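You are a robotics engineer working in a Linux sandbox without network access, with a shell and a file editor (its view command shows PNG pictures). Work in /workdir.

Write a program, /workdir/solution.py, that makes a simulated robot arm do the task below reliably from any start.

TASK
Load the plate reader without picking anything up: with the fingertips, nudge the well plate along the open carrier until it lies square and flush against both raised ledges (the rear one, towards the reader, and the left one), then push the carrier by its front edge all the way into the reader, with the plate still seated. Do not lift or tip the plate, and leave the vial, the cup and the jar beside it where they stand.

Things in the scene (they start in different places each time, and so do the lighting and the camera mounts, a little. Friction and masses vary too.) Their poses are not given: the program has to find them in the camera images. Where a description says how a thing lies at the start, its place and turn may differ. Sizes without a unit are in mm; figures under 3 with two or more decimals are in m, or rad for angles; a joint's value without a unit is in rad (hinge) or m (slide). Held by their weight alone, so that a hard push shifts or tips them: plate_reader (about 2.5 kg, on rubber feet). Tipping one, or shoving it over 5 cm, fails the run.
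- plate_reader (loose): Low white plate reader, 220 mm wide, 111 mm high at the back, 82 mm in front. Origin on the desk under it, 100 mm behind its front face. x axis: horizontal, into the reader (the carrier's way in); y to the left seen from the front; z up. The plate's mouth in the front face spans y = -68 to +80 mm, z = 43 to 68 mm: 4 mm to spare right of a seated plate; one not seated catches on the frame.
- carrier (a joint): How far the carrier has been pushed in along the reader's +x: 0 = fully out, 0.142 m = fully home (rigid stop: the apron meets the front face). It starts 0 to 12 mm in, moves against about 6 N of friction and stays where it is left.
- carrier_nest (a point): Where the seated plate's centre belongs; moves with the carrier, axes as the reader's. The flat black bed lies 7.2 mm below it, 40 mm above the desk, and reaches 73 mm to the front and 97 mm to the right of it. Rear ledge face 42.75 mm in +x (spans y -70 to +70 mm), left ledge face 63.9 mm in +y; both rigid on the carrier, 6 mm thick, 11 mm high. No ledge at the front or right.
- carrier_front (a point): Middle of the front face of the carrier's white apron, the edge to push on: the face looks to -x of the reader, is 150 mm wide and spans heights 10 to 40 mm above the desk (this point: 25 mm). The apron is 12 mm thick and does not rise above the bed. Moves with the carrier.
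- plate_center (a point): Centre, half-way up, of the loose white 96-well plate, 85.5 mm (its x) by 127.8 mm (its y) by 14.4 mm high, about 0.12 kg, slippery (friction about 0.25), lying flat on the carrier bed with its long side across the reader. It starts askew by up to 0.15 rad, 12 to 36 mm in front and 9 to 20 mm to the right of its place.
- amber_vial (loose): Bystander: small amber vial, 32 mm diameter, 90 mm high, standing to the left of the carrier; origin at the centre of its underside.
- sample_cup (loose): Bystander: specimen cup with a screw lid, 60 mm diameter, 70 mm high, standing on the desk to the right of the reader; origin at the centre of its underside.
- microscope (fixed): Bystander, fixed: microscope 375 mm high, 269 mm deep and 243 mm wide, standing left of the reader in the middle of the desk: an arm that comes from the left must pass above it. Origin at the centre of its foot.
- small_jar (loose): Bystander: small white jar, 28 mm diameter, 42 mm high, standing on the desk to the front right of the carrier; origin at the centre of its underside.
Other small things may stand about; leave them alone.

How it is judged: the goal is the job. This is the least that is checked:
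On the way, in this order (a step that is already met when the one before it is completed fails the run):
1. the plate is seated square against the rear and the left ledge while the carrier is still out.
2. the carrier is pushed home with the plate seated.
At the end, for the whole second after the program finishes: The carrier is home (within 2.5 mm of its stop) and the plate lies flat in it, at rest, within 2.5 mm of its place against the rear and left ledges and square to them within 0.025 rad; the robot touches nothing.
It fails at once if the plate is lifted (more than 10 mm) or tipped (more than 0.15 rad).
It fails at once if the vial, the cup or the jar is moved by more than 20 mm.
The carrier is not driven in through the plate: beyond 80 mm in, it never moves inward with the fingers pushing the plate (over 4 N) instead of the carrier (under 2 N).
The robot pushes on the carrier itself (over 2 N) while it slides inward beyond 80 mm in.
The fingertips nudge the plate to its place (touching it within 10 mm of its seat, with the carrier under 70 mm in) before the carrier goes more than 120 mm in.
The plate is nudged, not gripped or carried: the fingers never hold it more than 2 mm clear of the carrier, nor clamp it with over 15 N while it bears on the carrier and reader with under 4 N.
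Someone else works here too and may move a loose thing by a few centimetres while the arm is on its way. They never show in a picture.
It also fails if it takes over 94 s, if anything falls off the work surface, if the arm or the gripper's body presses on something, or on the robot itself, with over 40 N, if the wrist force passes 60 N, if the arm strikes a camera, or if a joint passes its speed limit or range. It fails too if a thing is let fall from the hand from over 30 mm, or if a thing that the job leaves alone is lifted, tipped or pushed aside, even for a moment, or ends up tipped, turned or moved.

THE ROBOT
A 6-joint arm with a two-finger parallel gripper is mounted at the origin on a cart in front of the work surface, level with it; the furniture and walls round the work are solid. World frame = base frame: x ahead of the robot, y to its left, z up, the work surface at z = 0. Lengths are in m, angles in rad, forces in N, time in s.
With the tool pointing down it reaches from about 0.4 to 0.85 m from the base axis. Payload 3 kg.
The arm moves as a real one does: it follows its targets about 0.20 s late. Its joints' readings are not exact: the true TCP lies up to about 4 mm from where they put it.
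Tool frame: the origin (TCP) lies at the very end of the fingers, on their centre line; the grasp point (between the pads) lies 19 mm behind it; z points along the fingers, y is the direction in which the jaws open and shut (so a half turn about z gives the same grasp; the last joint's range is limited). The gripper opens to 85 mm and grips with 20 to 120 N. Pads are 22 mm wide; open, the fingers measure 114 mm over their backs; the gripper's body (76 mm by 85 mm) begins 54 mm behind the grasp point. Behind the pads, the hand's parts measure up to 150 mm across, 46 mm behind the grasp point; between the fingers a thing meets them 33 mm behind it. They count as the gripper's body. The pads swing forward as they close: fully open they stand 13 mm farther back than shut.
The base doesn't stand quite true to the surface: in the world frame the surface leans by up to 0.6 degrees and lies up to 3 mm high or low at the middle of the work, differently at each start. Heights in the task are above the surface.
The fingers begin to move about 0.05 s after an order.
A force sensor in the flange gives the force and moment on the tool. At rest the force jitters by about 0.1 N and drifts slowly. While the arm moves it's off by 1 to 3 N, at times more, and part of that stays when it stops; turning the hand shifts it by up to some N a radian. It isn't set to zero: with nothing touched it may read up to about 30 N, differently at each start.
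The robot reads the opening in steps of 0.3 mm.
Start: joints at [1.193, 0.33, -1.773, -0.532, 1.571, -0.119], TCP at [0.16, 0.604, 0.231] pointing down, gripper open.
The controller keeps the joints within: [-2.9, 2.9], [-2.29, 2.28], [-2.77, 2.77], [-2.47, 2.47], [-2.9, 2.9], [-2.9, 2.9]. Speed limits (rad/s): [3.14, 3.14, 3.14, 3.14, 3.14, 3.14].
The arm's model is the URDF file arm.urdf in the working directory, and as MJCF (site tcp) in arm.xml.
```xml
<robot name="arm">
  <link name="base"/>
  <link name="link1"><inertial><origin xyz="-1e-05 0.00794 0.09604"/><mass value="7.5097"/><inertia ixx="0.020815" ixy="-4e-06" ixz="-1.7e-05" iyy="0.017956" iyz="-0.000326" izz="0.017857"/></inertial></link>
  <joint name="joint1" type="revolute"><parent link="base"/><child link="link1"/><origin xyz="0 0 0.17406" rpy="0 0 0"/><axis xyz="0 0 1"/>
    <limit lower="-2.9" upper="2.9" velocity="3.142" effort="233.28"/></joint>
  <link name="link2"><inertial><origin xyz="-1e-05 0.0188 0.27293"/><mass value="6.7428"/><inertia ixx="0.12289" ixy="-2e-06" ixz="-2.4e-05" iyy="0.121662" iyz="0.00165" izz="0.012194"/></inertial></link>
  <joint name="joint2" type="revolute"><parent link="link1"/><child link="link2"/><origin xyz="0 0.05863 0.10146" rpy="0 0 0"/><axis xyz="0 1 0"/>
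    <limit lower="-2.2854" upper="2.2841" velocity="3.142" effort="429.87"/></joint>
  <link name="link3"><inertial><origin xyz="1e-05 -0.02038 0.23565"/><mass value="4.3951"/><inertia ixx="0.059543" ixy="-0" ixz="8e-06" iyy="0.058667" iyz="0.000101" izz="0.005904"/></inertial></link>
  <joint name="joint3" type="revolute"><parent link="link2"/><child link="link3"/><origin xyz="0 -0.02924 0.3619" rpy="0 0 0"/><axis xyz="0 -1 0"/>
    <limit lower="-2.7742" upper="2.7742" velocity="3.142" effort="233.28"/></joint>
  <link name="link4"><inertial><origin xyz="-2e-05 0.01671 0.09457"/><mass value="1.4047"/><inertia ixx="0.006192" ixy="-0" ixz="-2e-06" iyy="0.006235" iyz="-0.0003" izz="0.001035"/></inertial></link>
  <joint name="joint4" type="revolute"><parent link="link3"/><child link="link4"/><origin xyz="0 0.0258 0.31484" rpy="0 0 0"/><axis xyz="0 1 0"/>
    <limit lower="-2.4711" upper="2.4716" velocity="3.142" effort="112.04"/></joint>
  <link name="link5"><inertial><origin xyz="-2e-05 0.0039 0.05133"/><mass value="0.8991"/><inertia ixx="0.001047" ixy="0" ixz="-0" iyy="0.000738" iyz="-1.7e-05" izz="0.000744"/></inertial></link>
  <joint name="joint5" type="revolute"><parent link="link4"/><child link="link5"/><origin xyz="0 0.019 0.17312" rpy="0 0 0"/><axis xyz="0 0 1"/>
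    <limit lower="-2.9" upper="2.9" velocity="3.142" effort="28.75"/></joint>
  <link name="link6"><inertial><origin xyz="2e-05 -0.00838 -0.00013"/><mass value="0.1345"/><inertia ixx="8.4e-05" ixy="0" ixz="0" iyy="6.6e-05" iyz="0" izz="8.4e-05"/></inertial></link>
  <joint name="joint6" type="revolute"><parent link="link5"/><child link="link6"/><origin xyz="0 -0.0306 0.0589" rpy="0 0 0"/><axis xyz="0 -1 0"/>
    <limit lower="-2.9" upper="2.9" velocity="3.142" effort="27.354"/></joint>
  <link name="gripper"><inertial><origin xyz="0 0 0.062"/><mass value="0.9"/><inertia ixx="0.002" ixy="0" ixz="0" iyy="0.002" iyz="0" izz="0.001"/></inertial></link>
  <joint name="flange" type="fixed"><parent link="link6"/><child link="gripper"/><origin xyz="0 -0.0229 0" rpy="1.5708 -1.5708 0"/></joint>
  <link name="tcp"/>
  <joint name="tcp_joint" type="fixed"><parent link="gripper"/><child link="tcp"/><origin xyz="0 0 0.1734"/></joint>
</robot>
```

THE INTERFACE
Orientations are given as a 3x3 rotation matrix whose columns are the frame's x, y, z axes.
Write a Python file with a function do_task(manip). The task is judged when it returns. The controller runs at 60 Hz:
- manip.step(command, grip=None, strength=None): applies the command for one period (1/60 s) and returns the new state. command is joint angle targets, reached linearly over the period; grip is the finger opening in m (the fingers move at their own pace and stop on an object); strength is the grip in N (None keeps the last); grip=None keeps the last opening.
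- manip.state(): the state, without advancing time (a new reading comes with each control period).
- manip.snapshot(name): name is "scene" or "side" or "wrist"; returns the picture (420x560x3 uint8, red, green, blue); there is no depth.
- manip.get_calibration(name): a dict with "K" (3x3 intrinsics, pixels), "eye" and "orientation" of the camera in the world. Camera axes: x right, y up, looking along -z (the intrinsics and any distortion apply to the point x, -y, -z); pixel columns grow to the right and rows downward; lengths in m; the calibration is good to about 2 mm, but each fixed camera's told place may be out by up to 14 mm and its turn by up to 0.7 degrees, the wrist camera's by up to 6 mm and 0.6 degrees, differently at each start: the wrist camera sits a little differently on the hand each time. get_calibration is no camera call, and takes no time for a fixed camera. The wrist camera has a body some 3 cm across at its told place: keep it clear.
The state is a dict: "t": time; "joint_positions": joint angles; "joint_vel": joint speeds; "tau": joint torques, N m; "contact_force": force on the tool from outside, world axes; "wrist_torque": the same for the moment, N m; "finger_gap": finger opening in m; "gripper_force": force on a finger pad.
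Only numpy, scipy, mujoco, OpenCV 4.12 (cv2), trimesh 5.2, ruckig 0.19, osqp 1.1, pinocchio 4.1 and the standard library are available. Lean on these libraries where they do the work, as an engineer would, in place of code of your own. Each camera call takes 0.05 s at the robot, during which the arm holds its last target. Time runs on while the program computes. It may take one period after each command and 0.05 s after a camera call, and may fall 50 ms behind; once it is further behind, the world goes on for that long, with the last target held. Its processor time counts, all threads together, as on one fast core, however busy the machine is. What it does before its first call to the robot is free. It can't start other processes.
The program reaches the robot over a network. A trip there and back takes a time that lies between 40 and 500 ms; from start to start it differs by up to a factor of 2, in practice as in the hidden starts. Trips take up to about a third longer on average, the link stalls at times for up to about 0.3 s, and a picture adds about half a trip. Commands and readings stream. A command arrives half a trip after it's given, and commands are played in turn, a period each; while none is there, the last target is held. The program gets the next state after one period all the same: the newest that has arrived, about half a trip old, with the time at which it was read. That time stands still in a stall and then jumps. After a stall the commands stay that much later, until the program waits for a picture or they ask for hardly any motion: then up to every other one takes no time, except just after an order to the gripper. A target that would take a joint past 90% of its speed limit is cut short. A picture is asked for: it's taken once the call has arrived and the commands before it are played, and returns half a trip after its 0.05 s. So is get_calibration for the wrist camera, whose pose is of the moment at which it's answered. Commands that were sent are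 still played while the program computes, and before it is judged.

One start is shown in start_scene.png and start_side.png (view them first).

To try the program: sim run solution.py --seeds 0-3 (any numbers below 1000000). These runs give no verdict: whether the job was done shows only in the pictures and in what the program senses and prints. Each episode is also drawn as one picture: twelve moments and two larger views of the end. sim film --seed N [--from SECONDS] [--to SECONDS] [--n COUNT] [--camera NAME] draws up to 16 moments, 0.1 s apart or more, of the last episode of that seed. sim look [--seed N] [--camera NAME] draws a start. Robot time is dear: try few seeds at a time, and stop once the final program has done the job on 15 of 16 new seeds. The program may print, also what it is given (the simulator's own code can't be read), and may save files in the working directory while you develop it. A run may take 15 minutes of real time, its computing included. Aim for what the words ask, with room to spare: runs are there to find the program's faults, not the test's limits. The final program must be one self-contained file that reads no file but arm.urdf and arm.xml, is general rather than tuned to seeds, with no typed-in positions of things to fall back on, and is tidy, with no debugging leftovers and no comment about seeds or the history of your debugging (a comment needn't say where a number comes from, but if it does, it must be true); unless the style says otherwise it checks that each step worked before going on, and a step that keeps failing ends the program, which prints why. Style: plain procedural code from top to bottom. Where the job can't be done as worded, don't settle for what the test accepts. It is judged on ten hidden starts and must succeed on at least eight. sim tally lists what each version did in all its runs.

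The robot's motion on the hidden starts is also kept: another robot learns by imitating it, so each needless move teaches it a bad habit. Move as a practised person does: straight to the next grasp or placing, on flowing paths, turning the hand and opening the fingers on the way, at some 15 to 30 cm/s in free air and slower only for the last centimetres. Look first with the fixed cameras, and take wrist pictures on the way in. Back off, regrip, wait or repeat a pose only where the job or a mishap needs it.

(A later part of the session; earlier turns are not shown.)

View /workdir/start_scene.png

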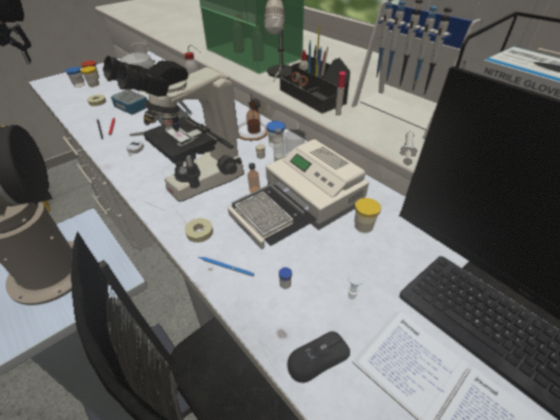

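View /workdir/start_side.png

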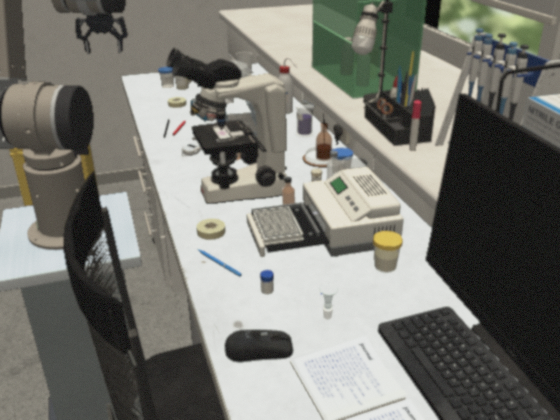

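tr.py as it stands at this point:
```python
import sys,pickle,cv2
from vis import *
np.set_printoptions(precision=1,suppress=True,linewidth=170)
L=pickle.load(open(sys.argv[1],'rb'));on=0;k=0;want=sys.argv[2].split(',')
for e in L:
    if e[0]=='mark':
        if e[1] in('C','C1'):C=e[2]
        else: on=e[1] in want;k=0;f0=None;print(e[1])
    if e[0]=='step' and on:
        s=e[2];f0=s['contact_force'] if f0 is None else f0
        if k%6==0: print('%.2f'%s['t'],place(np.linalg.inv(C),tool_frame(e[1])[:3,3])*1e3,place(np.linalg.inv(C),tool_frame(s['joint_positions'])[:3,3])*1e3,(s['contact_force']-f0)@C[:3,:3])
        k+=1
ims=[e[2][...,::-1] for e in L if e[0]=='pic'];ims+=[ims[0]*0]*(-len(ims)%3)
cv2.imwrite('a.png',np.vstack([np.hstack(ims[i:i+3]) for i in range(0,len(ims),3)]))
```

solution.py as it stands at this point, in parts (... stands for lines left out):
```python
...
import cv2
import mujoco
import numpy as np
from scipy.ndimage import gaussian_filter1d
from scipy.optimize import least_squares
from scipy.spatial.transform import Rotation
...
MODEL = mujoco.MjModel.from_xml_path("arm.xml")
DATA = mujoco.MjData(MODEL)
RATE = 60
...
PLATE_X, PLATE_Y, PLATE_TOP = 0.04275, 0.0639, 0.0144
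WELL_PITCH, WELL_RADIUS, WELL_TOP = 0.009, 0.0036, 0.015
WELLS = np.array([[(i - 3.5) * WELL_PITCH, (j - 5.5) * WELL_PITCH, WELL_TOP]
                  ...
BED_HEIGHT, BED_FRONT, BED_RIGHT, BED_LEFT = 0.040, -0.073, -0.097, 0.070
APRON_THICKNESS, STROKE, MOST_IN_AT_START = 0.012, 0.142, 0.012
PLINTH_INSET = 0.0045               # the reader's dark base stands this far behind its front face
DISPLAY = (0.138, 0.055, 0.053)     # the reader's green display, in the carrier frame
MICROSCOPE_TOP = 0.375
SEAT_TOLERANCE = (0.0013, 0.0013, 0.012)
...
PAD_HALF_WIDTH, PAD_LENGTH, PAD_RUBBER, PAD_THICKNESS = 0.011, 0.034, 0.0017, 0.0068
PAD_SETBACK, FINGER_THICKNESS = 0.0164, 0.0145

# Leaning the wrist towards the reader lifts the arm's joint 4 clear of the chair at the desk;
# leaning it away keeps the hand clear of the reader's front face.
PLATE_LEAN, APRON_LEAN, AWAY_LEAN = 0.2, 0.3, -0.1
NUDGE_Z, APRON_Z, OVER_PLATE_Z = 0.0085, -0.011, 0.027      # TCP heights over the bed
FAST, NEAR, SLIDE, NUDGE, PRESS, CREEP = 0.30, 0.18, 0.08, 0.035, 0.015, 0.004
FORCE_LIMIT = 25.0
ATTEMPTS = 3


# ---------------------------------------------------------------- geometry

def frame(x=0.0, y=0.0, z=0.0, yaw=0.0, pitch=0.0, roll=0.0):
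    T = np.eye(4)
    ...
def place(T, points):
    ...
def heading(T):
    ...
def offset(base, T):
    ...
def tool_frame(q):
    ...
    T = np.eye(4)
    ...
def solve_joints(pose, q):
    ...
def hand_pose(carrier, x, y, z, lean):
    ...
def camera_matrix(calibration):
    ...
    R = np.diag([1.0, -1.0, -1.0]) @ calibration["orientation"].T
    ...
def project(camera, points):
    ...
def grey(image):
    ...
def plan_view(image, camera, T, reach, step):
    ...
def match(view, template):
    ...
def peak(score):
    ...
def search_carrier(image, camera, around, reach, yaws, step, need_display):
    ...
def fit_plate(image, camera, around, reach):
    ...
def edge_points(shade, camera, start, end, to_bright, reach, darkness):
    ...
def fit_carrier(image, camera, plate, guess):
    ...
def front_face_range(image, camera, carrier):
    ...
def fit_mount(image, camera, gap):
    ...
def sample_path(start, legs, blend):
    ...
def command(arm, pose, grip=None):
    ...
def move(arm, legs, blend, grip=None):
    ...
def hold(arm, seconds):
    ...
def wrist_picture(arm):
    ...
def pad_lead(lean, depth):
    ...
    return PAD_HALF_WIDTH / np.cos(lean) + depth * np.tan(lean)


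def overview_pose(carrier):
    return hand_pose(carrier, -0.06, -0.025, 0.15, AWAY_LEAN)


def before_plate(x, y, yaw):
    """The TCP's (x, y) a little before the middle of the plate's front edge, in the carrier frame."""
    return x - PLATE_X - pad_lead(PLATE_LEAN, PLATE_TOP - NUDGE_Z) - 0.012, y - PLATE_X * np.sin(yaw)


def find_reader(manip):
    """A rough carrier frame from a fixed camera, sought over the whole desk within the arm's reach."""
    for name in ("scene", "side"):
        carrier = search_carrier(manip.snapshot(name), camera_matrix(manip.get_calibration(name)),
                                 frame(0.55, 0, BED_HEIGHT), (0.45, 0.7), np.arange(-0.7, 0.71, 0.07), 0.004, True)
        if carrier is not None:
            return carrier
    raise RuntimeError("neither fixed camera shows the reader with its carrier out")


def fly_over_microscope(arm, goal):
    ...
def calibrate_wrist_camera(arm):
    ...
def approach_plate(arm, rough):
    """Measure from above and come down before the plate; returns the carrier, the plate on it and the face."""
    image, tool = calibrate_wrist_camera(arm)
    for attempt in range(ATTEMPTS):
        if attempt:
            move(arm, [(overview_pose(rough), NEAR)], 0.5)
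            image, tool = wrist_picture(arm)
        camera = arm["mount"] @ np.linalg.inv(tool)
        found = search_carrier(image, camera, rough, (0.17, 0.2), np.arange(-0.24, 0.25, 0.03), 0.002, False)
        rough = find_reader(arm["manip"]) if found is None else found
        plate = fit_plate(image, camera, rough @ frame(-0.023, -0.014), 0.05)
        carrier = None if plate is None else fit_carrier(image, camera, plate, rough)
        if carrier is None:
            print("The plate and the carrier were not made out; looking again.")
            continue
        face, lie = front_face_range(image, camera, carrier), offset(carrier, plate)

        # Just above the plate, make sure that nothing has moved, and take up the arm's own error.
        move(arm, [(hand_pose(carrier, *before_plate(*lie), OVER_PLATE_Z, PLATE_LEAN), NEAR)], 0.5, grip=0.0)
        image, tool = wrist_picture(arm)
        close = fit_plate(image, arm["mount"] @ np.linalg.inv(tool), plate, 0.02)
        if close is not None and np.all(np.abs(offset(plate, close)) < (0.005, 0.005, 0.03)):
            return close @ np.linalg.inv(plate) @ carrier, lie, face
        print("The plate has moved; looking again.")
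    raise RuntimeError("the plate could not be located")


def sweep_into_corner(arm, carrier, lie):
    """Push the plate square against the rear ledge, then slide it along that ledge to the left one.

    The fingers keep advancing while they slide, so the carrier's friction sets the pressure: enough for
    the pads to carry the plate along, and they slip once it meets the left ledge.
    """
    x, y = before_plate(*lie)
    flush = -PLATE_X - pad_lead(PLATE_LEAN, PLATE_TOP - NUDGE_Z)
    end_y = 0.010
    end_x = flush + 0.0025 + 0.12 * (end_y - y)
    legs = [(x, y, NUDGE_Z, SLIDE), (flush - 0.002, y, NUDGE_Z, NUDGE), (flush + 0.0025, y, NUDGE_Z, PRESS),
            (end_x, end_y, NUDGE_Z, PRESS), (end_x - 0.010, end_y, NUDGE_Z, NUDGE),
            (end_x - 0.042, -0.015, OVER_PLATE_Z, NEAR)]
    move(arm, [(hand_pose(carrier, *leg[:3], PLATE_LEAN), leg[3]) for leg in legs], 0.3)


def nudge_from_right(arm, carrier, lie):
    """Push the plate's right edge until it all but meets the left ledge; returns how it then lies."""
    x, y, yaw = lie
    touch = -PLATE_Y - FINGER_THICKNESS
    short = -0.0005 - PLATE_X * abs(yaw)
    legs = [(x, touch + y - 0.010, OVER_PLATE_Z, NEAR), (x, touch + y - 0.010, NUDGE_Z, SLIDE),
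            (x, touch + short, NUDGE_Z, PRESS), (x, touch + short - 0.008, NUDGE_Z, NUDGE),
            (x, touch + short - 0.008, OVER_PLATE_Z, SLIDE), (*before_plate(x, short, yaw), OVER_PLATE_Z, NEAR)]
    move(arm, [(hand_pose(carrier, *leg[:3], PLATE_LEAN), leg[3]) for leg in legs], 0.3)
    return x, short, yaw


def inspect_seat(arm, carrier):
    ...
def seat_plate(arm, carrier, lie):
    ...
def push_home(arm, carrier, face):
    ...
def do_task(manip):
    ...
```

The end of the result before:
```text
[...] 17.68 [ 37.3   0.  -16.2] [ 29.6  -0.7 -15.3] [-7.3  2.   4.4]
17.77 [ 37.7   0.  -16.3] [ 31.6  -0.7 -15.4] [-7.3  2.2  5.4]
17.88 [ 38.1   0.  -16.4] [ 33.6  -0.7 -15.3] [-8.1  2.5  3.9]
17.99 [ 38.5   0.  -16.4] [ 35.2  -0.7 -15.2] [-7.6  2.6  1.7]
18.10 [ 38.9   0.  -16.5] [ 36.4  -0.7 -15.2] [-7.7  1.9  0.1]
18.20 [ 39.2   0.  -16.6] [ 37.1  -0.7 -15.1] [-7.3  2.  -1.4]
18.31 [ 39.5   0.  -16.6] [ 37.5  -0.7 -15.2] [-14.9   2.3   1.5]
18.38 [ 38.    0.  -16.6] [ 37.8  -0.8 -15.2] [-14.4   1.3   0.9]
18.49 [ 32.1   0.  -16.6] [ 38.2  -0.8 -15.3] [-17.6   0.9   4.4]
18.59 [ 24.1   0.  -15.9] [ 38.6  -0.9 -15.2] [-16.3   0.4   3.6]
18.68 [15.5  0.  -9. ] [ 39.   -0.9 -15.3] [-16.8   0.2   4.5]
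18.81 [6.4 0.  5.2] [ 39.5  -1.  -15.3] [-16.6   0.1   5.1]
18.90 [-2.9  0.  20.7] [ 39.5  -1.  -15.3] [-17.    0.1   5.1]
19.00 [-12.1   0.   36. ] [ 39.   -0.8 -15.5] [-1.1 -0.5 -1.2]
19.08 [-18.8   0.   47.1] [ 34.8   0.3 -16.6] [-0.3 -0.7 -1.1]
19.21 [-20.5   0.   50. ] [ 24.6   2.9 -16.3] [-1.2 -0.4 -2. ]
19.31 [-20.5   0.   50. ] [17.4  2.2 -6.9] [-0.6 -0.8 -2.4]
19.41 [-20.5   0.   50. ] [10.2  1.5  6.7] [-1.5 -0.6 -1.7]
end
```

```bash
cd /workdir; python tr.py data/run_1799218448856.pkl front
```

View /workdir/a.png

View /workdir/pics/film_19_4.png

```text
front
8.50 [-96.5 -20.   24.9] [-96.7 -20.1  25. ] [0. 0. 0.]
8.59 [-96.5 -20.   23.9] [-96.6 -20.   24.9] [ 0.1 -0.2  0.5]
8.70 [-96.2 -19.9  18.8] [-96.6 -20.   24.9] [ 0.3 -0.   0.5]
8.77 [-95.3 -19.8  11.8] [-96.6 -20.   24.9] [-0.   0.1  0.3]
8.85 [-93.  -19.7   8.7] [-96.5 -20.   24.9] [0.  0.  0.5]
8.99 [-89.6 -19.7   8.5] [-97.1 -19.6  23.4] [0.5 0.1 0.9]
9.08 [-86.1 -19.7   8.5] [-97.1 -19.4  20.3] [ 0.5 -0.1  0.6]
9.12 [-82.6 -19.7   8.5] [-96.4 -19.7  19.3] [ 0.3 -0.1  0. ]
9.25 [-79.1 -19.7   8.5] [-94.5 -20.1  13.7] [ 0.3 -0.8  0.4]
9.37 [-75.6 -19.7   8.5] [-94.  -18.9   9.3] [ 0.3 -0.4 -0.4]
9.47 [-72.1 -19.7   8.5] [-90.2 -19.3   8.5] [-0.4 -0.1 -0.2]
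9.53 [-68.6 -19.7   8.5] [-88.  -19.7   8.8] [-0.3 -0.2 -0.2]
9.68 [-65.1 -19.7   8.5] [-81.2 -20.9   9.7] [-0.4 -0.   0.3]
9.79 [-61.6 -19.7   8.5] [-78.2 -20.6   9.2] [-0.4 -0.6  0.4]
9.89 [-58.3 -19.7   8.5] [-75.2 -20.6   9. ] [-1.   0.1 -0. ]
9.97 [-56.1 -19.7   8.5] [-72.5 -20.6   8.9] [-0.9  0.1 -0.1]
10.09 [-54.6 -19.7   8.5] [-68.4 -20.2   8.7] [-1.2  0.3  0.8]
10.17 [-53.2 -19.5   8.5] [-65.8 -20.    8.6] [-0.5 -0.2  0.6]
10.29 [-52.6 -18.6   8.5] [-61.7 -19.9   8.5] [-0.4 -0.3 -0.1]
10.39 [-52.4 -17.1   8.5] [-58.9 -19.8   8.5] [-1.1 -0.5 -0.3]
10.48 [-52.2 -15.6   8.5] [-56.9 -19.8   8.5] [-0.8  0.5  0.4]
10.48 [-52.  -14.1   8.5] [-56.9 -19.8   8.5] [-0.8  0.5  0.4]
10.67 [-51.8 -12.7   8.5] [-54.5 -19.7   8.4] [-6.5 -0.9  3.4]
10.78 [-51.6 -11.2   8.5] [-53.6 -19.2   8.4] [-6.5 -2.8  2.4]
10.88 [-51.5  -9.7   8.5] [-53.2 -18.4   8.4] [-6.4 -2.5  2.7]
10.97 [-51.3  -8.2   8.5] [-52.9 -17.6   8.4] [-6.5 -3.   2.7]
11.09 [-51.1  -6.7   8.5] [-52.3 -16.2   8.4] [-6.5 -2.7  2.9]
11.20 [-50.9  -5.2   8.5] [-51.8 -15.    8.4] [-5.4 -2.9  2.8]
11.28 [-50.8  -3.7   8.5] [-51.4 -14.1   8.4] [-6.2 -3.   3.1]
11.40 [-50.6  -2.2   8.5] [-50.8 -12.6   8.4] [-6.1 -2.9  2.9]
11.48 [-50.4  -0.7   8.5] [-50.3 -11.4   8.4] [-5.9 -2.9  3.3]
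11.54 [-50.2   0.7   8.5] [-49.9 -10.6   8.4] [-5.9 -2.8  3.2]
11.64 [-50.    2.2   8.5] [-49.4  -9.3   8.4] [-5.9 -3.1  3.1]
11.79 [-49.9   3.7   8.5] [-48.6  -7.3   8.4] [-5.9 -3.1  3.4]
11.90 [-49.7   5.2   8.5] [-48.   -5.9   8.3] [-6.5 -3.   3.2]
11.97 [-49.5   6.7   8.5] [-48.   -4.8   8.1] [-4.7 -2.6  2. ]
12.07 [-49.3   8.2   8.5] [-48.4  -2.3   7.3] [-1.2 -1.3  0.6]
12.20 [-49.7   9.5   8.5] [-49.3   0.9   7.1] [ 0.1 -0.8 -0.1]
12.22 [-51.9  10.    8.5] [-49.4   1.4   7.2] [ 0.1 -0.7  0.1]
12.38 [-55.4  10.    8.5] [-49.8   3.9   7.8] [ 0.  -1.5  0.6]
12.50 [-60.7   8.   10. ] [-49.8   6.    7.9] [ 0.4 -0.5  0.3]
12.52 [-71.2   0.6  15.5] [-49.8   6.2   8. ] [ 0.5 -0.8  0.2]
12.70 [-83.3  -8.9  22.5] [-50.3   8.6   7.9] [ 0.3 -0.9 -0.2]
12.80 [-90.2 -14.3  26.5] [-51.5   9.7   8. ] [ 0.2 -0.8 -0.2]
12.90 [-91.1 -15.   27. ] [-53.4  10.7   8.2] [ 0.4 -0.1 -0.4]
end
front
13.54 [-94.5 -11.5  25.2] [-92.9 -10.7  25.1] [0. 0. 0.]
13.66 [-93.6 -11.2  24.7] [-93.8 -11.2  25.3] [ 0.  -0.3  0.1]
13.77 [-89.4  -9.8  22.1] [-94.2 -11.4  25.3] [0.1 0.2 0.1]
13.86 [-83.   -7.6  18.2] [-94.3 -11.4  25.3] [ 0.2 -0.2  0.1]
13.90 [-76.5  -5.4  14.1] [-94.3 -11.4  25.3] [ 0.2 -0.1  0.3]
14.00 [-70.2  -3.4  10.4] [-94.4 -11.4  25.3] [ 0.2 -0.1 -0.3]
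14.17 [-65.4  -2.4   8.7] [-94.3 -11.1  22.5] [-0.7 -0.2  0.9]
14.26 [-61.8  -2.3   8.5] [-90.9 -10.1  19.5] [-0.4 -0.2  0.3]
14.36 [-58.5  -2.3   8.5] [-85.6  -8.9  17.4] [-0.4 -0.5  0.4]
14.46 [-56.2  -2.3   8.5] [-79.6  -7.2  14.6] [-1.1  0.4  0.1]
14.56 [-54.6  -2.3   8.5] [-73.4  -4.9  11.6] [-0.5 -0.1  0.6]
14.59 [-53.3  -2.1   8.5] [-71.5  -4.3  10.9] [-0.3  0.4  0.4]
14.59 [-52.6  -1.2   8.5] [-71.5  -4.3  10.9] [-0.3  0.4  0.4]
14.82 [-52.4   0.2   8.5] [-59.6  -3.5  10.1] [-1.  -0.2  0.1]
14.96 [-52.2   1.7   8.5] [-56.9  -2.9   9.3] [-0.8  0.2  0.1]
15.07 [-52.    3.2   8.5] [-55.9  -2.7   9. ] [-0.4  0.1  0.3]
15.15 [-51.8   4.7   8.5] [-55.2  -2.5   8.8] [-0.3  0.2  0.2]
15.27 [-51.7   6.2   8.5] [-53.9  -2.3   8.7] [-0.4  0.2  0.1]
15.36 [-51.5   7.7   8.5] [-53.2  -1.7   8.6] [-0.3  0.1  0.2]
15.44 [-51.5   9.1   8.5] [-52.7  -0.8   8.6] [-0.4  0.4 -0.2]
15.55 [-53.    9.9   8.5] [-52.3   0.6   8.5] [-0.3 -0.3 -0.3]
15.67 [-56.2  10.    8.5] [-51.8   2.1   8.5] [-0.6  0.1  0.4]
15.76 [-60.4   9.2   9.1] [-51.3   3.3   8.4] [-0.5  0.1 -0.4]
15.87 [-69.    3.8  13.1] [-50.9   4.5   8.4] [-6.1 -2.3  0.7]
15.97 [-81.3  -5.7  20.1] [-50.5   5.6   8.4] [-6.4 -2.4  1.1]
16.03 [-90.7 -13.1  25.6] [-50.3   6.3   8.4] [-6.2 -3.1  1.1]
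16.08 [-93.2 -15.   27. ] [-50.1   6.7   8.4] [-6.3 -2.9  1.4]
end
home
end
```

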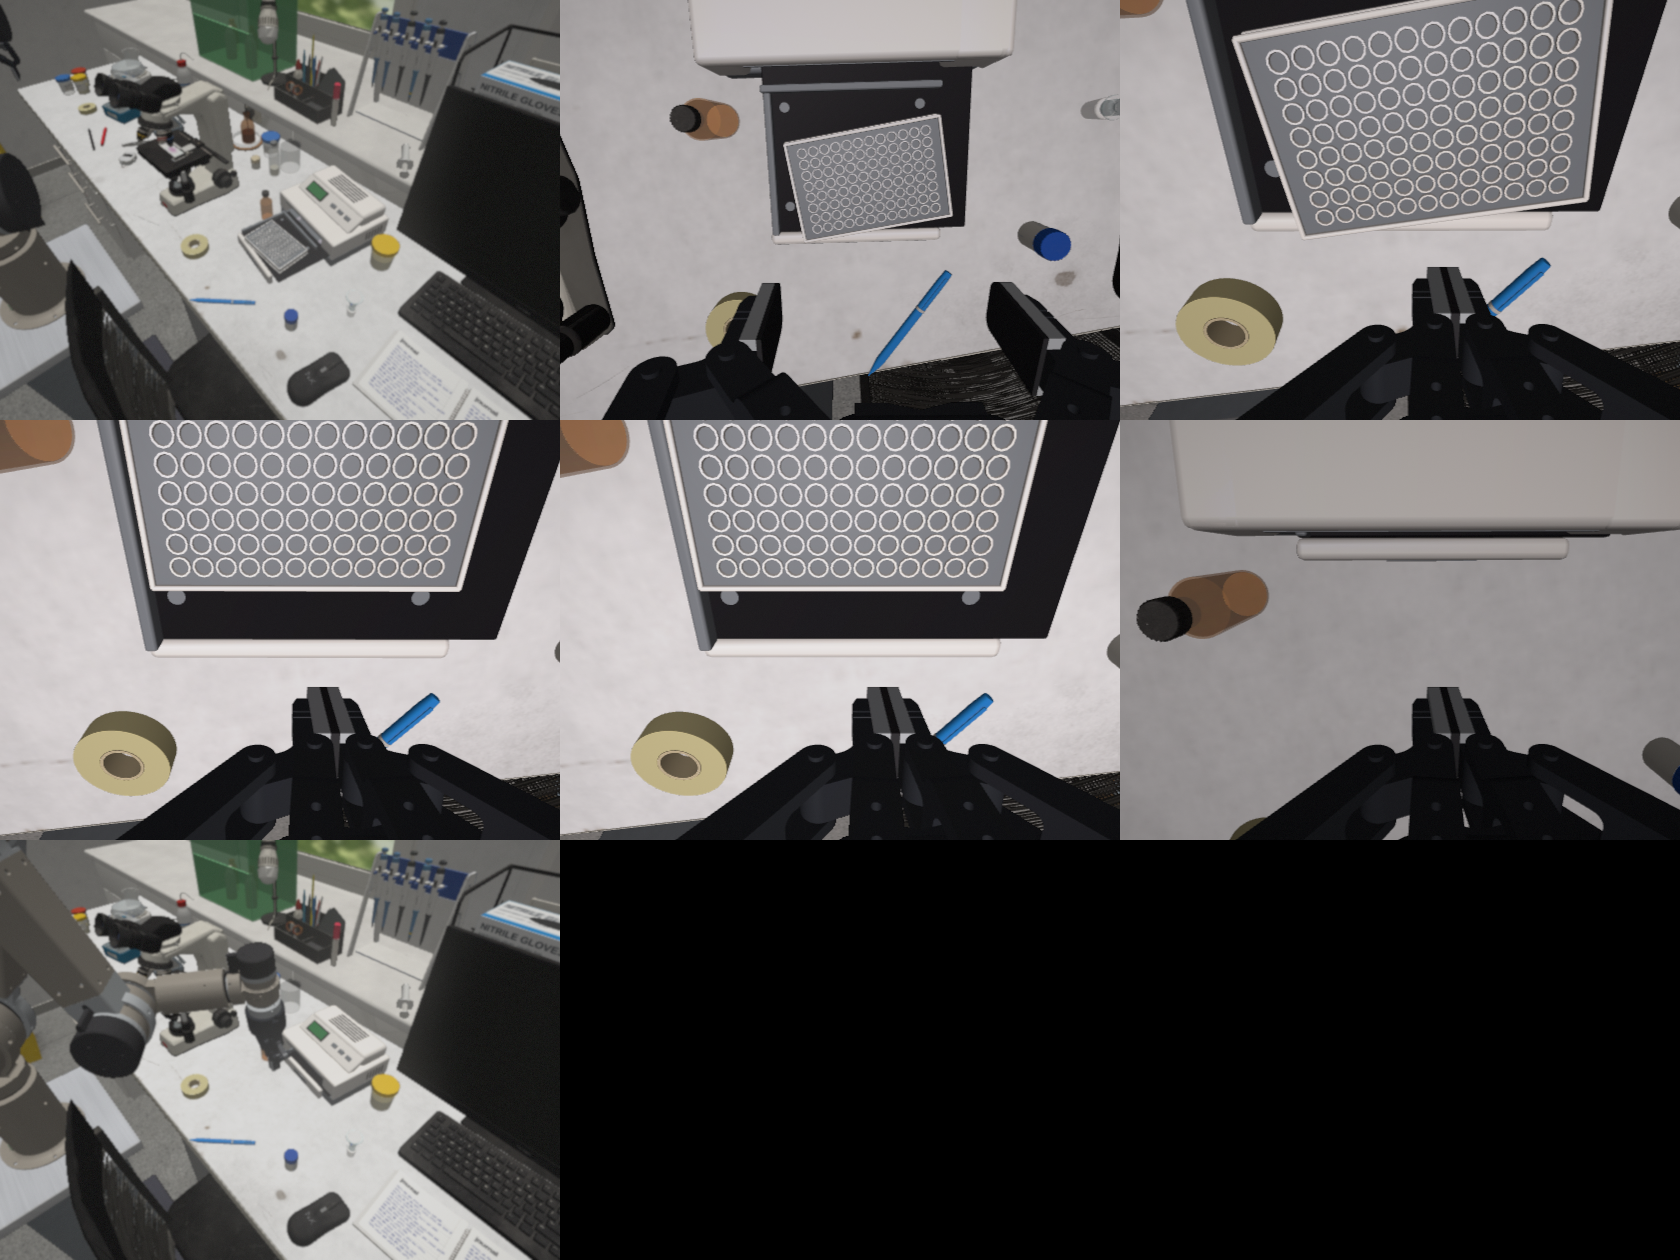

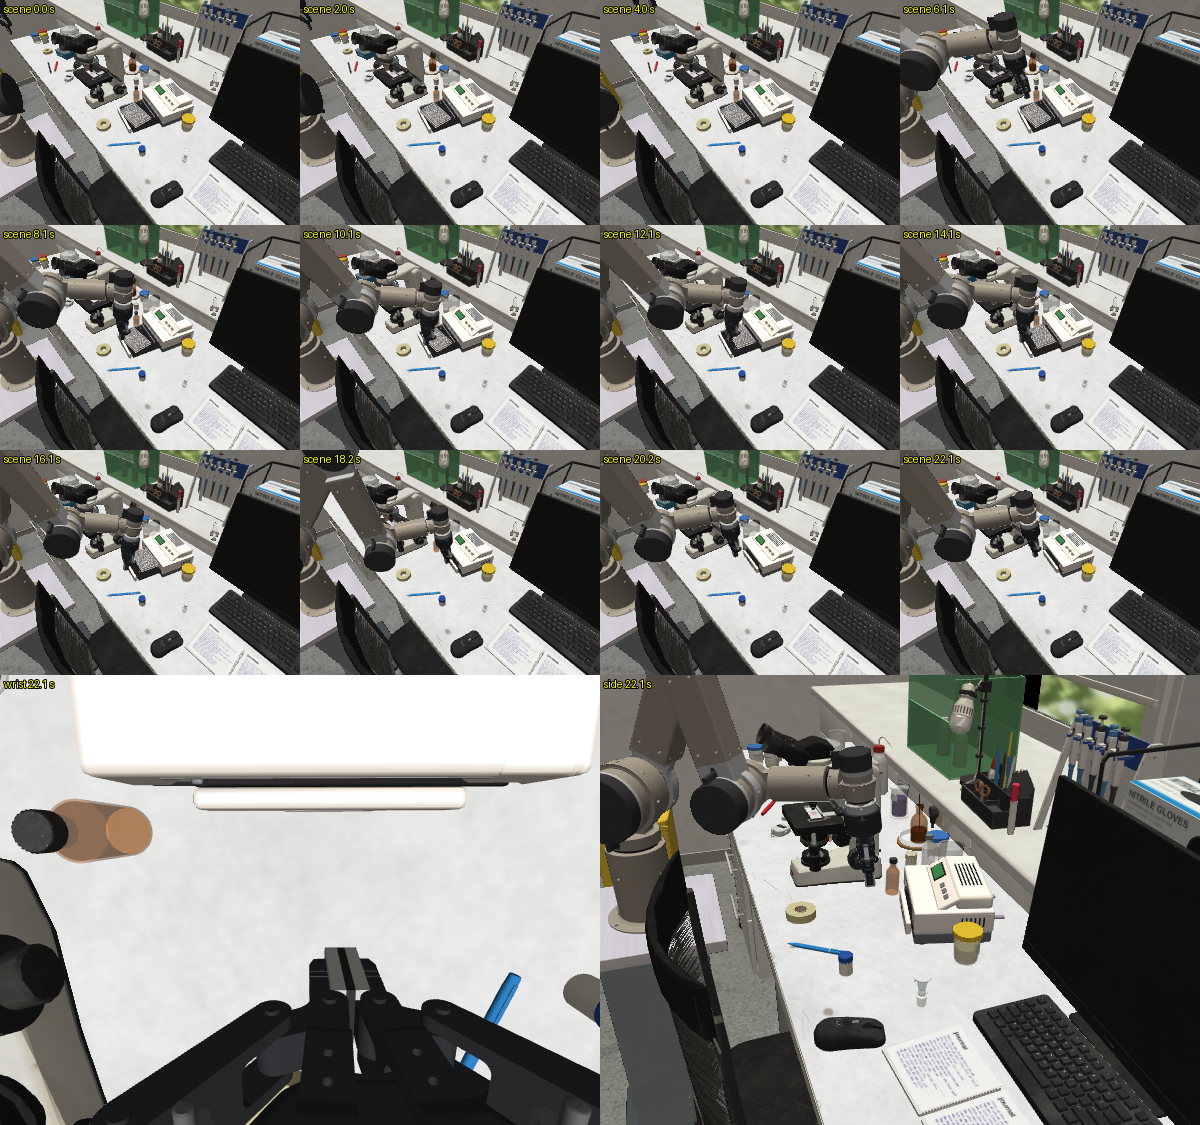

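```bash
cd /workdir; cat > t3.py <<'E'
import sys,pickle
from solution import *
np.set_printoptions(precision=1,suppress=True,linewidth=170)
for f in ('data/run_1799218448856.pkl','data/run_1799218443270.pkl'):
  L=pickle.load(open(f,'rb'));i=[k for k,e in enumerate(L) if e[0]=='mark' and e[1]=='front'][0];C=L[i-1][2]
  S=[e for e in L[i:i+270] if e[0]=='step'];q0=S[110][1]
  for k in range(78,235,8): print((S[k][1]-q0)*1e3,(S[k+30][2]['joint_positions']-q0)*1e3)
  q=solve_joints(hand_pose(C,-.055,-.02,.0085,.2),q0)
  for l in (-.08,-.04,0,.02,.04,.06,.1): print(l,(solve_joints(hand_pose(C,-.0514,.01,.0085,.2+l),q)-q)*1e3)
  print('push',(q-solve_joints(hand_pose(C,-.085,-.02,.0085,.2),q))*1e3)
E
python t3.py
```

```text
[-11.  -11.6 -26.7 -16.1  -1.9 -10.9] [-11.2 -11.8 -27.2 -16.7  -2.6 -11.2]
[ -7.2  -5.9 -13.8  -8.6  -1.3  -7.1] [ -7.8  -6.8 -15.9 -10.   -1.7  -7.8]
[-5.  -2.6 -6.3 -4.2 -0.9 -4.9] [ -6.7  -5.2 -12.2  -7.8  -1.5  -6.7]
[-3.  -0.1 -0.7 -0.9 -0.5 -3. ] [-4.2 -1.4 -3.9 -2.2 -1.4 -3.6]
[0. 0. 0. 0. 0. 0.] [-1.7 -0.5 -1.3 -0.5 -1.5 -0.8]
[ 3.5 -0.9 -1.5 -0.2  0.6  3.4] [ 0.5 -0.4 -1.2 -0.1 -1.5  1.5]
[ 7.  -1.9 -3.  -0.5  1.2  6.9] [ 4.2 -0.4 -1.2 -0.1 -1.5  5.2]
[10.5 -2.8 -4.5 -0.7  1.8 10.4] [ 7.6 -0.4 -1.2 -0.1 -1.5  8.6]
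[14.  -3.7 -6.  -1.   2.5 13.8] [11.3 -0.4 -1.2 -0.1 -1.5 12.2]
[17.5 -4.6 -7.5 -1.2  3.1 17.3] [14.4 -0.4 -1.2 -0.1 -0.5 15.3]
[21.  -5.5 -8.9 -1.4  3.7 20.8] [16.8 -0.4 -1.2 -0.1  0.1 17.6]
[ 24.6  -6.4 -10.3  -1.6   4.3  24.3] [21.6 -0.4 -1.2 -0.1  0.9 22.4]
[ 28.1  -7.3 -11.6  -1.7   4.9  27.8] [25.4 -0.4 -1.2 -0.1  1.6 26.1]
[ 31.6  -8.2 -13.   -1.9   5.6  31.3] [28.1 -0.4 -2.4 -0.1  3.  28.8]
[ 35.2  -9.  -14.3  -2.1   6.2  34.8] [33.4 -2.4 -8.2 -0.1  6.3 33.1]
[ 38.8  -9.9 -15.6  -2.2   6.8  38.3] [ 35.1  -4.2 -10.1  -0.1   6.3  34.6]
[ 42.3 -10.7 -16.9  -2.4   7.5  41.8] [ 40.7  -8.8 -14.8  -0.1   7.6  40.2]
[ 45.9 -11.5 -18.2  -2.5   8.1  45.4] [ 42.7  -9.8 -16.   -0.1   7.8  42.1]
[ 48.7 -12.9 -20.8  -3.5   8.6  48.1] [ 46.9 -12.1 -19.4  -0.1   7.8  46.3]
[ 46.8 -18.1 -32.1  -9.8   8.3  46.2] [ 47.4 -15.6 -27.   -5.    9.   46.8]
-0.08 [  38.     5.   -91.  -164.2   42.6   32.4]
-0.04 [ 45.9  -6.  -56.8 -82.6  25.7  42.5]
0 [ 53.5 -13.4 -21.2  -2.9   9.5  52.9]
0.02 [ 57.2 -15.8  -2.9  36.3   1.6  58.2]
0.04 [ 60.9 -17.4  15.8  75.1  -6.2  63.6]
0.06 [ 64.4 -18.2  34.7 113.4 -13.8  69. ]
0.1 [ 71.3 -17.5  73.4 188.9 -28.6  80. ]
push [29.  40.8 93.1 55.2  5.  28.7]
[ -8.8 -11.9 -26.1 -14.7  -1.7  -8.7] [-11.  -16.8 -37.1 -21.4  -3.9 -10.9]
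[ -6.5  -6.1 -13.6  -7.9  -1.2  -6.4] [ -8.1 -10.2 -22.5 -13.1  -2.5  -8.1]
[-5.1 -2.8 -6.5 -3.9 -1.  -5. ] [ -6.   -5.1 -11.5  -6.8  -1.6  -6. ]
[-3.4 -0.4 -1.1 -0.9 -0.7 -3.4] [-4.6 -2.3 -5.6 -3.  -1.8 -4.3]
[0. 0. 0. 0. 0. 0.] [-2.7 -0.8 -2.3 -1.  -1.8 -2. ]
[ 4.  -0.2 -0.2  0.3  0.8  3.9] [ 0.9 -0.3 -0.9  0.1 -1.8  1.6]
[ 7.9 -0.4 -0.3  0.6  1.5  7.8] [ 4.2 -0.3 -0.6  0.5 -1.8  4.8]
[11.9 -0.7 -0.4  0.9  2.3 11.7] [ 9.1 -0.3 -0.6  1.  -1.8  9.6]
[15.8 -0.8 -0.5  1.3  3.  15.6] [12.8 -0.3 -0.6  1.4 -0.4 13.3]
[19.8 -1.  -0.5  1.6  3.8 19.5] [16.5 -0.3 -0.6  1.7  0.3 16.9]
[23.8 -1.2 -0.6  1.9  4.5 23.4] [21.  -0.3 -0.6  2.1  1.2 21.3]
[27.7 -1.3 -0.6  2.3  5.3 27.3] [25.  -0.3 -0.6  2.4  1.9 25.2]
[31.7 -1.5 -0.6  2.6  6.1 31.2] [28.9 -0.3 -0.6  2.8  2.7 29.1]
[35.7 -1.6 -0.5  3.   6.8 35.1] [31.9 -0.3 -0.6  3.1  3.3 32.1]
[39.7 -1.7 -0.5  3.4  7.6 39. ] [34.6 -0.3 -0.6  3.4  3.7 34.7]
[43.7 -1.8 -0.4  3.8  8.3 42.9] [37.8 -0.3 -0.6  3.8  4.3 37.9]
[47.6 -1.8 -0.2  4.2  9.1 46.8] [42.6 -0.3 -0.6  4.3  5.2 42.6]
[51.6 -1.9 -0.1  4.6  9.9 50.7] [48.2 -0.3 -0.6  4.8  6.3 48.1]
[55.5 -2.1 -0.3  4.8 10.6 54.5] [50.8 -0.3 -0.6  5.1  6.9 50.7]
[56.3 -5.7 -7.8  0.9 10.8 55.3] [54.5 -0.3 -0.6  5.1  7.6 54.2]
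-0.08 [  51.2   24.8  -73.7 -173.4   29.7   47.2]
-0.04 [ 55.8   8.9 -37.6 -82.4  20.4  53.2]
0 [60.3 -2.2  0.   5.4 11.5 59.3]
0.02 [62.4 -6.1 19.3 48.1  7.2 62.4]
0.04 [64.6 -8.9 38.9 90.1  3.  65.5]
0.06 [ 66.6 -10.7  58.8 131.4  -1.1  68.6]
0.1 [ 70.6 -11.5  99.4 212.2  -9.1  75. ]
push [19.4 44.1 96.1 53.3  3.7 19.1]
```

```bash
cd /workdir; python - <<'E'
s=open('solution.py').read()
a=s.index("def before_plate");b=s.index("def find_reader")
s=s[:a]+'''def push_line(lie):
    """The TCP's (x, y) a little before the plate, and where the plate will meet the rear ledge.

    The line runs through about the plate's centre and slants towards the left ledge.
    """
    x, y, yaw = lie
    lead = pad_lead(PLATE_LEAN, PLATE_TOP - NUDGE_Z)
    touch = place(frame(x, y, 0, yaw), [-PLATE_X, PUSH_Y, 0])[:2] - (lead, 0)
    travel = max(-PLATE_X - lead - touch[0], 0.001)
    along = np.array([1, np.clip((-y - PLATE_X * abs(yaw)) / travel, 0, -PUSH_Y / PLATE_X)])
    return touch - 0.012 * along, touch + travel * along


'''+s[b:]
s=s.replace("*before_plate(*lie)","*push_line(lie)[0]").replace("*before_plate(x, short, yaw)","*push_line((x, short, yaw))[0]")
a=s.index("    The fingers keep advancing");b=s.index("    move(arm, [(hand_pose(carrier, *leg[:3]")
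s=s[:a]+'''    The fingers keep advancing while they slide, so the carrier's friction sets the pressure: enough for
    the pads to carry the plate along, and they slip once it meets the left ledge. The slide follows the
    base joint's arc, because a shoulder or elbow that reverses sticks and then jerks the pads off the plate.
    """
    start, (flush, y) = push_line(lie)
    end_y = PUSH_Y + 0.009
    radius = carrier[:3, :3].T @ place(carrier, [flush, y, 0])
    end_x = flush + 0.002 + np.clip(-radius[1] / radius[0] * (end_y - y), 0.003, 0.010)
    legs = [(*start, NUDGE_Z, SLIDE), (flush - 0.002, y, NUDGE_Z, NUDGE), (flush + 0.002, y, NUDGE_Z, PRESS),
            (end_x, end_y, NUDGE_Z, PRESS), (end_x - 0.010, end_y, NUDGE_Z, NUDGE),
            (end_x - 0.042, PUSH_Y, OVER_PLATE_Z, NEAR)]
'''+s[b:]
s=s.replace("FAST, NEAR, SLIDE, NUDGE, PRESS, CREEP =","PUSH_Y = -0.015                                             # where the pads meet the plate's front edge\nFAST, NEAR, SLIDE, NUDGE, PRESS, CREEP =")
open('solution.py','w').write(s)
E
cat > sw.py <<'E'
import sys,pickle,re
from solution import *
np.set_printoptions(precision=1,suppress=True,linewidth=170)
for f in re.findall(r'data/run.*pkl',open('o.txt').read()):
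  L=pickle.load(open(f,'rb'));i=[k for k,e in enumerate(L) if e[0]=='mark' and e[1]=='front'][0];C=L[i-1][2]
  S=[e[2] for e in L[i:i+290] if e[0]=='step'];f0=S[0]['contact_force'];print(f)
  A=np.array([np.r_[place(np.linalg.inv(C),tool_frame(s['joint_positions'])[:3,3])*1e3,(s['contact_force']-f0)@C[:3,:3]] for s in S])
  k=np.argmax(A[:,0]>-58);print(A[k:k+130:9].T)
E
cat solution.py wrap.py > dev.py; sim run dev.py --seeds 0,1,6,7 | tee o.txt; python sw.py
```

```text
seed 0: ran (20.47 s, 0.38 s of it while the program computed)
  peaks (forces smoothed over 0.04 s; joint_speed as a share of its limit): {'wrist_N': 26.0, 'joint_speed': 0.36}
  printed:
    lie [-22.9  -13.78 114.06] C [ 456.3  -287.59   42.27] -0.27950396153541124
    The plate lies 0.3 mm from the rear ledge, 0.2 mm from the left one and 0.000 rad askew.
    face [53.87 53.87]
    Stopped: the hand met an obstacle near [ 0.49 -0.3   0.03].
    data/run_1799218645999.pkl
seed 1: ran (21.08 s, 0.27 s of it while the program computed)
  peaks (forces smoothed over 0.04 s; joint_speed as a share of its limit): {'wrist_N': 19.76, 'joint_speed': 0.35}
  printed:
    lie [-22.78 -11.44 114.7 ] C [ 482.24 -239.26   40.62] -0.01643196825278672
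    The plate lies 0.1 mm from the rear ledge, 0.5 mm from the left one and -0.001 rad askew.
    face [58.23 58.23]
    The carrier is home: 16.1 N against 8.7 N while sliding, +0.0 mm from the expected stop.
    data/run_1799218648500.pkl
seed 6: ran (21.47 s, 0.28 s of it while the program computed)
  peaks (forces smoothed over 0.04 s; joint_speed as a share of its limit): {'wrist_N': 14.07, 'joint_speed': 0.36}
  printed:
    lie [-28.34 -13.18 153.62] C [ 470.94 -261.32   43.21] -0.17812088051609826
    The plate lies 0.2 mm from the rear ledge, 0.4 mm from the left one and -0.000 rad askew.
    face [51.59 51.59]
    The carrier is home: 10.6 N against 6.3 N while sliding, +1.1 mm from the expected stop.
    data/run_1799218649351.pkl
seed 7: ran (21.64 s, 0.38 s of it while the program computed)
  peaks (forces smoothed over 0.04 s; joint_speed as a share of its limit): {'wrist_N': 18.2, 'joint_speed': 0.36}
  printed:
    lie [-17.2  -20.47 188.63] C [ 453.13 -289.89   41.36] -0.2145347634503156
    The plate lies 0.3 mm from the rear ledge, 0.5 mm from the left one and -0.000 rad askew.
    face [56.54 56.54]
    The carrier is home: 11.2 N against 7.4 N while sliding, +0.6 mm from the expected stop.
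    data/run_1799218648184.pkl
seed 0 drawn, picture: /workdir/pics/film_23_0.png
seed 1 drawn, picture: /workdir/pics/film_23_1.png
seed 6 drawn, picture: /workdir/pics/film_23_6.png
seed 7 drawn, picture: /workdir/pics/film_23_7.png
4 run
data/run_1799218645999.pkl
[[-57.7 -55.4 -53.6 -52.6 -51.8 -51.2 -50.4 -49.5 -49.  -48.4 -47.5 -46.9 -47.6 -55.4 -87.1]
 [-26.8 -26.3 -25.6 -24.  -22.2 -20.6 -18.4 -16.1 -14.4 -12.9 -10.2  -8.6  -7.5  -4.  -14.9]
 [  8.5   8.4   8.4   8.4   8.4   8.4   8.4   8.4   8.2   8.2   8.1   8.1   7.4   8.3  27.1]
 [ -1.5  -6.4  -6.5  -6.2  -6.7  -6.5  -6.5  -6.4  -6.   -6.3  -5.7  -5.7   0.8   1.    0.4]
 [  0.1  -0.6  -3.1  -3.1  -3.6  -3.7  -3.6  -3.5  -3.8  -4.   -3.4  -3.4  -0.4   1.5   0.1]
 [  0.7   3.4   2.5   2.1   1.6   2.2   2.    3.4   1.7   1.1   0.8   1.2   0.5  -1.1  -0.3]]
data/run_1799218648500.pkl
[[-57.9 -55.7 -54.6 -52.6 -51.4 -50.5 -49.3 -48.7 -47.5 -46.5 -45.5 -44.9 -47.4 -83.8 -84.8]
 [-25.3 -24.9 -24.8 -23.1 -21.  -19.5 -17.3 -15.9 -13.3 -11.5  -9.4  -8.3  -5.7 -15.  -15.1]
 [  8.6   8.4   8.5   8.5   8.5   8.5   8.4   8.3   8.1   8.    7.9   7.9   6.2  27.2  27.1]
 [ -1.2  -6.9  -5.8  -6.2  -5.9  -5.8  -6.1  -5.8  -6.2  -6.1  -6.1  -5.4   0.5   0.7   0.6]
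 [  0.5  -0.4  -2.   -2.5  -3.2  -2.9  -3.3  -3.3  -3.6  -3.8  -3.5  -3.8   0.2   0.4   0. ]
 [  0.7   3.    2.    2.    2.2   2.4   3.1   2.8   1.4   1.3   1.3   1.2  -0.7  -0.1  -0.1]]
data/run_1799218649351.pkl
[[-57.8 -56.4 -54.  -52.8 -52.1 -51.1 -50.4 -49.4 -48.7 -47.7 -46.7 -46.  -45.  -45.  -50.3]
 [-28.4 -28.2 -27.6 -26.3 -24.9 -22.7 -21.2 -18.9 -17.4 -14.9 -12.5 -10.9  -8.6  -8.5  -4.5]
 [  8.5   8.5   8.4   8.4   8.4   8.4   8.4   8.4   8.4   8.3   8.3   8.3   8.3   8.3   6.5]
 [ -1.7  -1.2  -6.9  -6.6  -7.1  -5.9  -6.2  -6.3  -6.2  -6.1  -6.1  -6.7  -6.4  -6.4   0.7]
 [ -0.8   0.1  -3.1  -3.   -3.1  -3.   -3.3  -3.3  -3.2  -3.1  -3.8  -3.4  -3.8  -3.8  -0.8]
 [ -0.1   0.1   2.    2.4   2.    2.3   2.7   2.6   3.    1.3   1.3   1.    1.    1.1  -0.9]]
data/run_1799218648184.pkl
[[-57.9 -54.8 -53.5 -52.8 -52.1 -51.3 -50.5 -49.6 -49.2 -49.2 -47.2 -46.9 -46.2 -45.4 -44.6]
 [-39.4 -38.5 -37.7 -36.3 -34.5 -32.7 -30.9 -28.7 -27.9 -27.9 -23.1 -22.4 -20.7 -18.7 -16.7]
 [  8.7   8.5   8.6   8.6   8.5   8.4   8.3   8.2   8.2   8.2   7.9   7.9   7.8   7.7   7.6]
 [ -2.8  -7.   -6.7  -6.8  -6.8  -6.2  -6.6  -6.2  -6.3  -6.3  -6.1  -6.7  -6.3  -5.7  -6.2]
 [  0.8   1.1  -2.2  -2.6  -2.9  -2.   -2.6  -3.1  -3.2  -3.2  -3.   -2.7  -2.9  -3.   -3.2]
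 [ -0.    4.1   2.4   2.9   3.1   2.8   3.    3.    2.6   2.6   3.1   2.8   2.2   3.1   2.6]]
```

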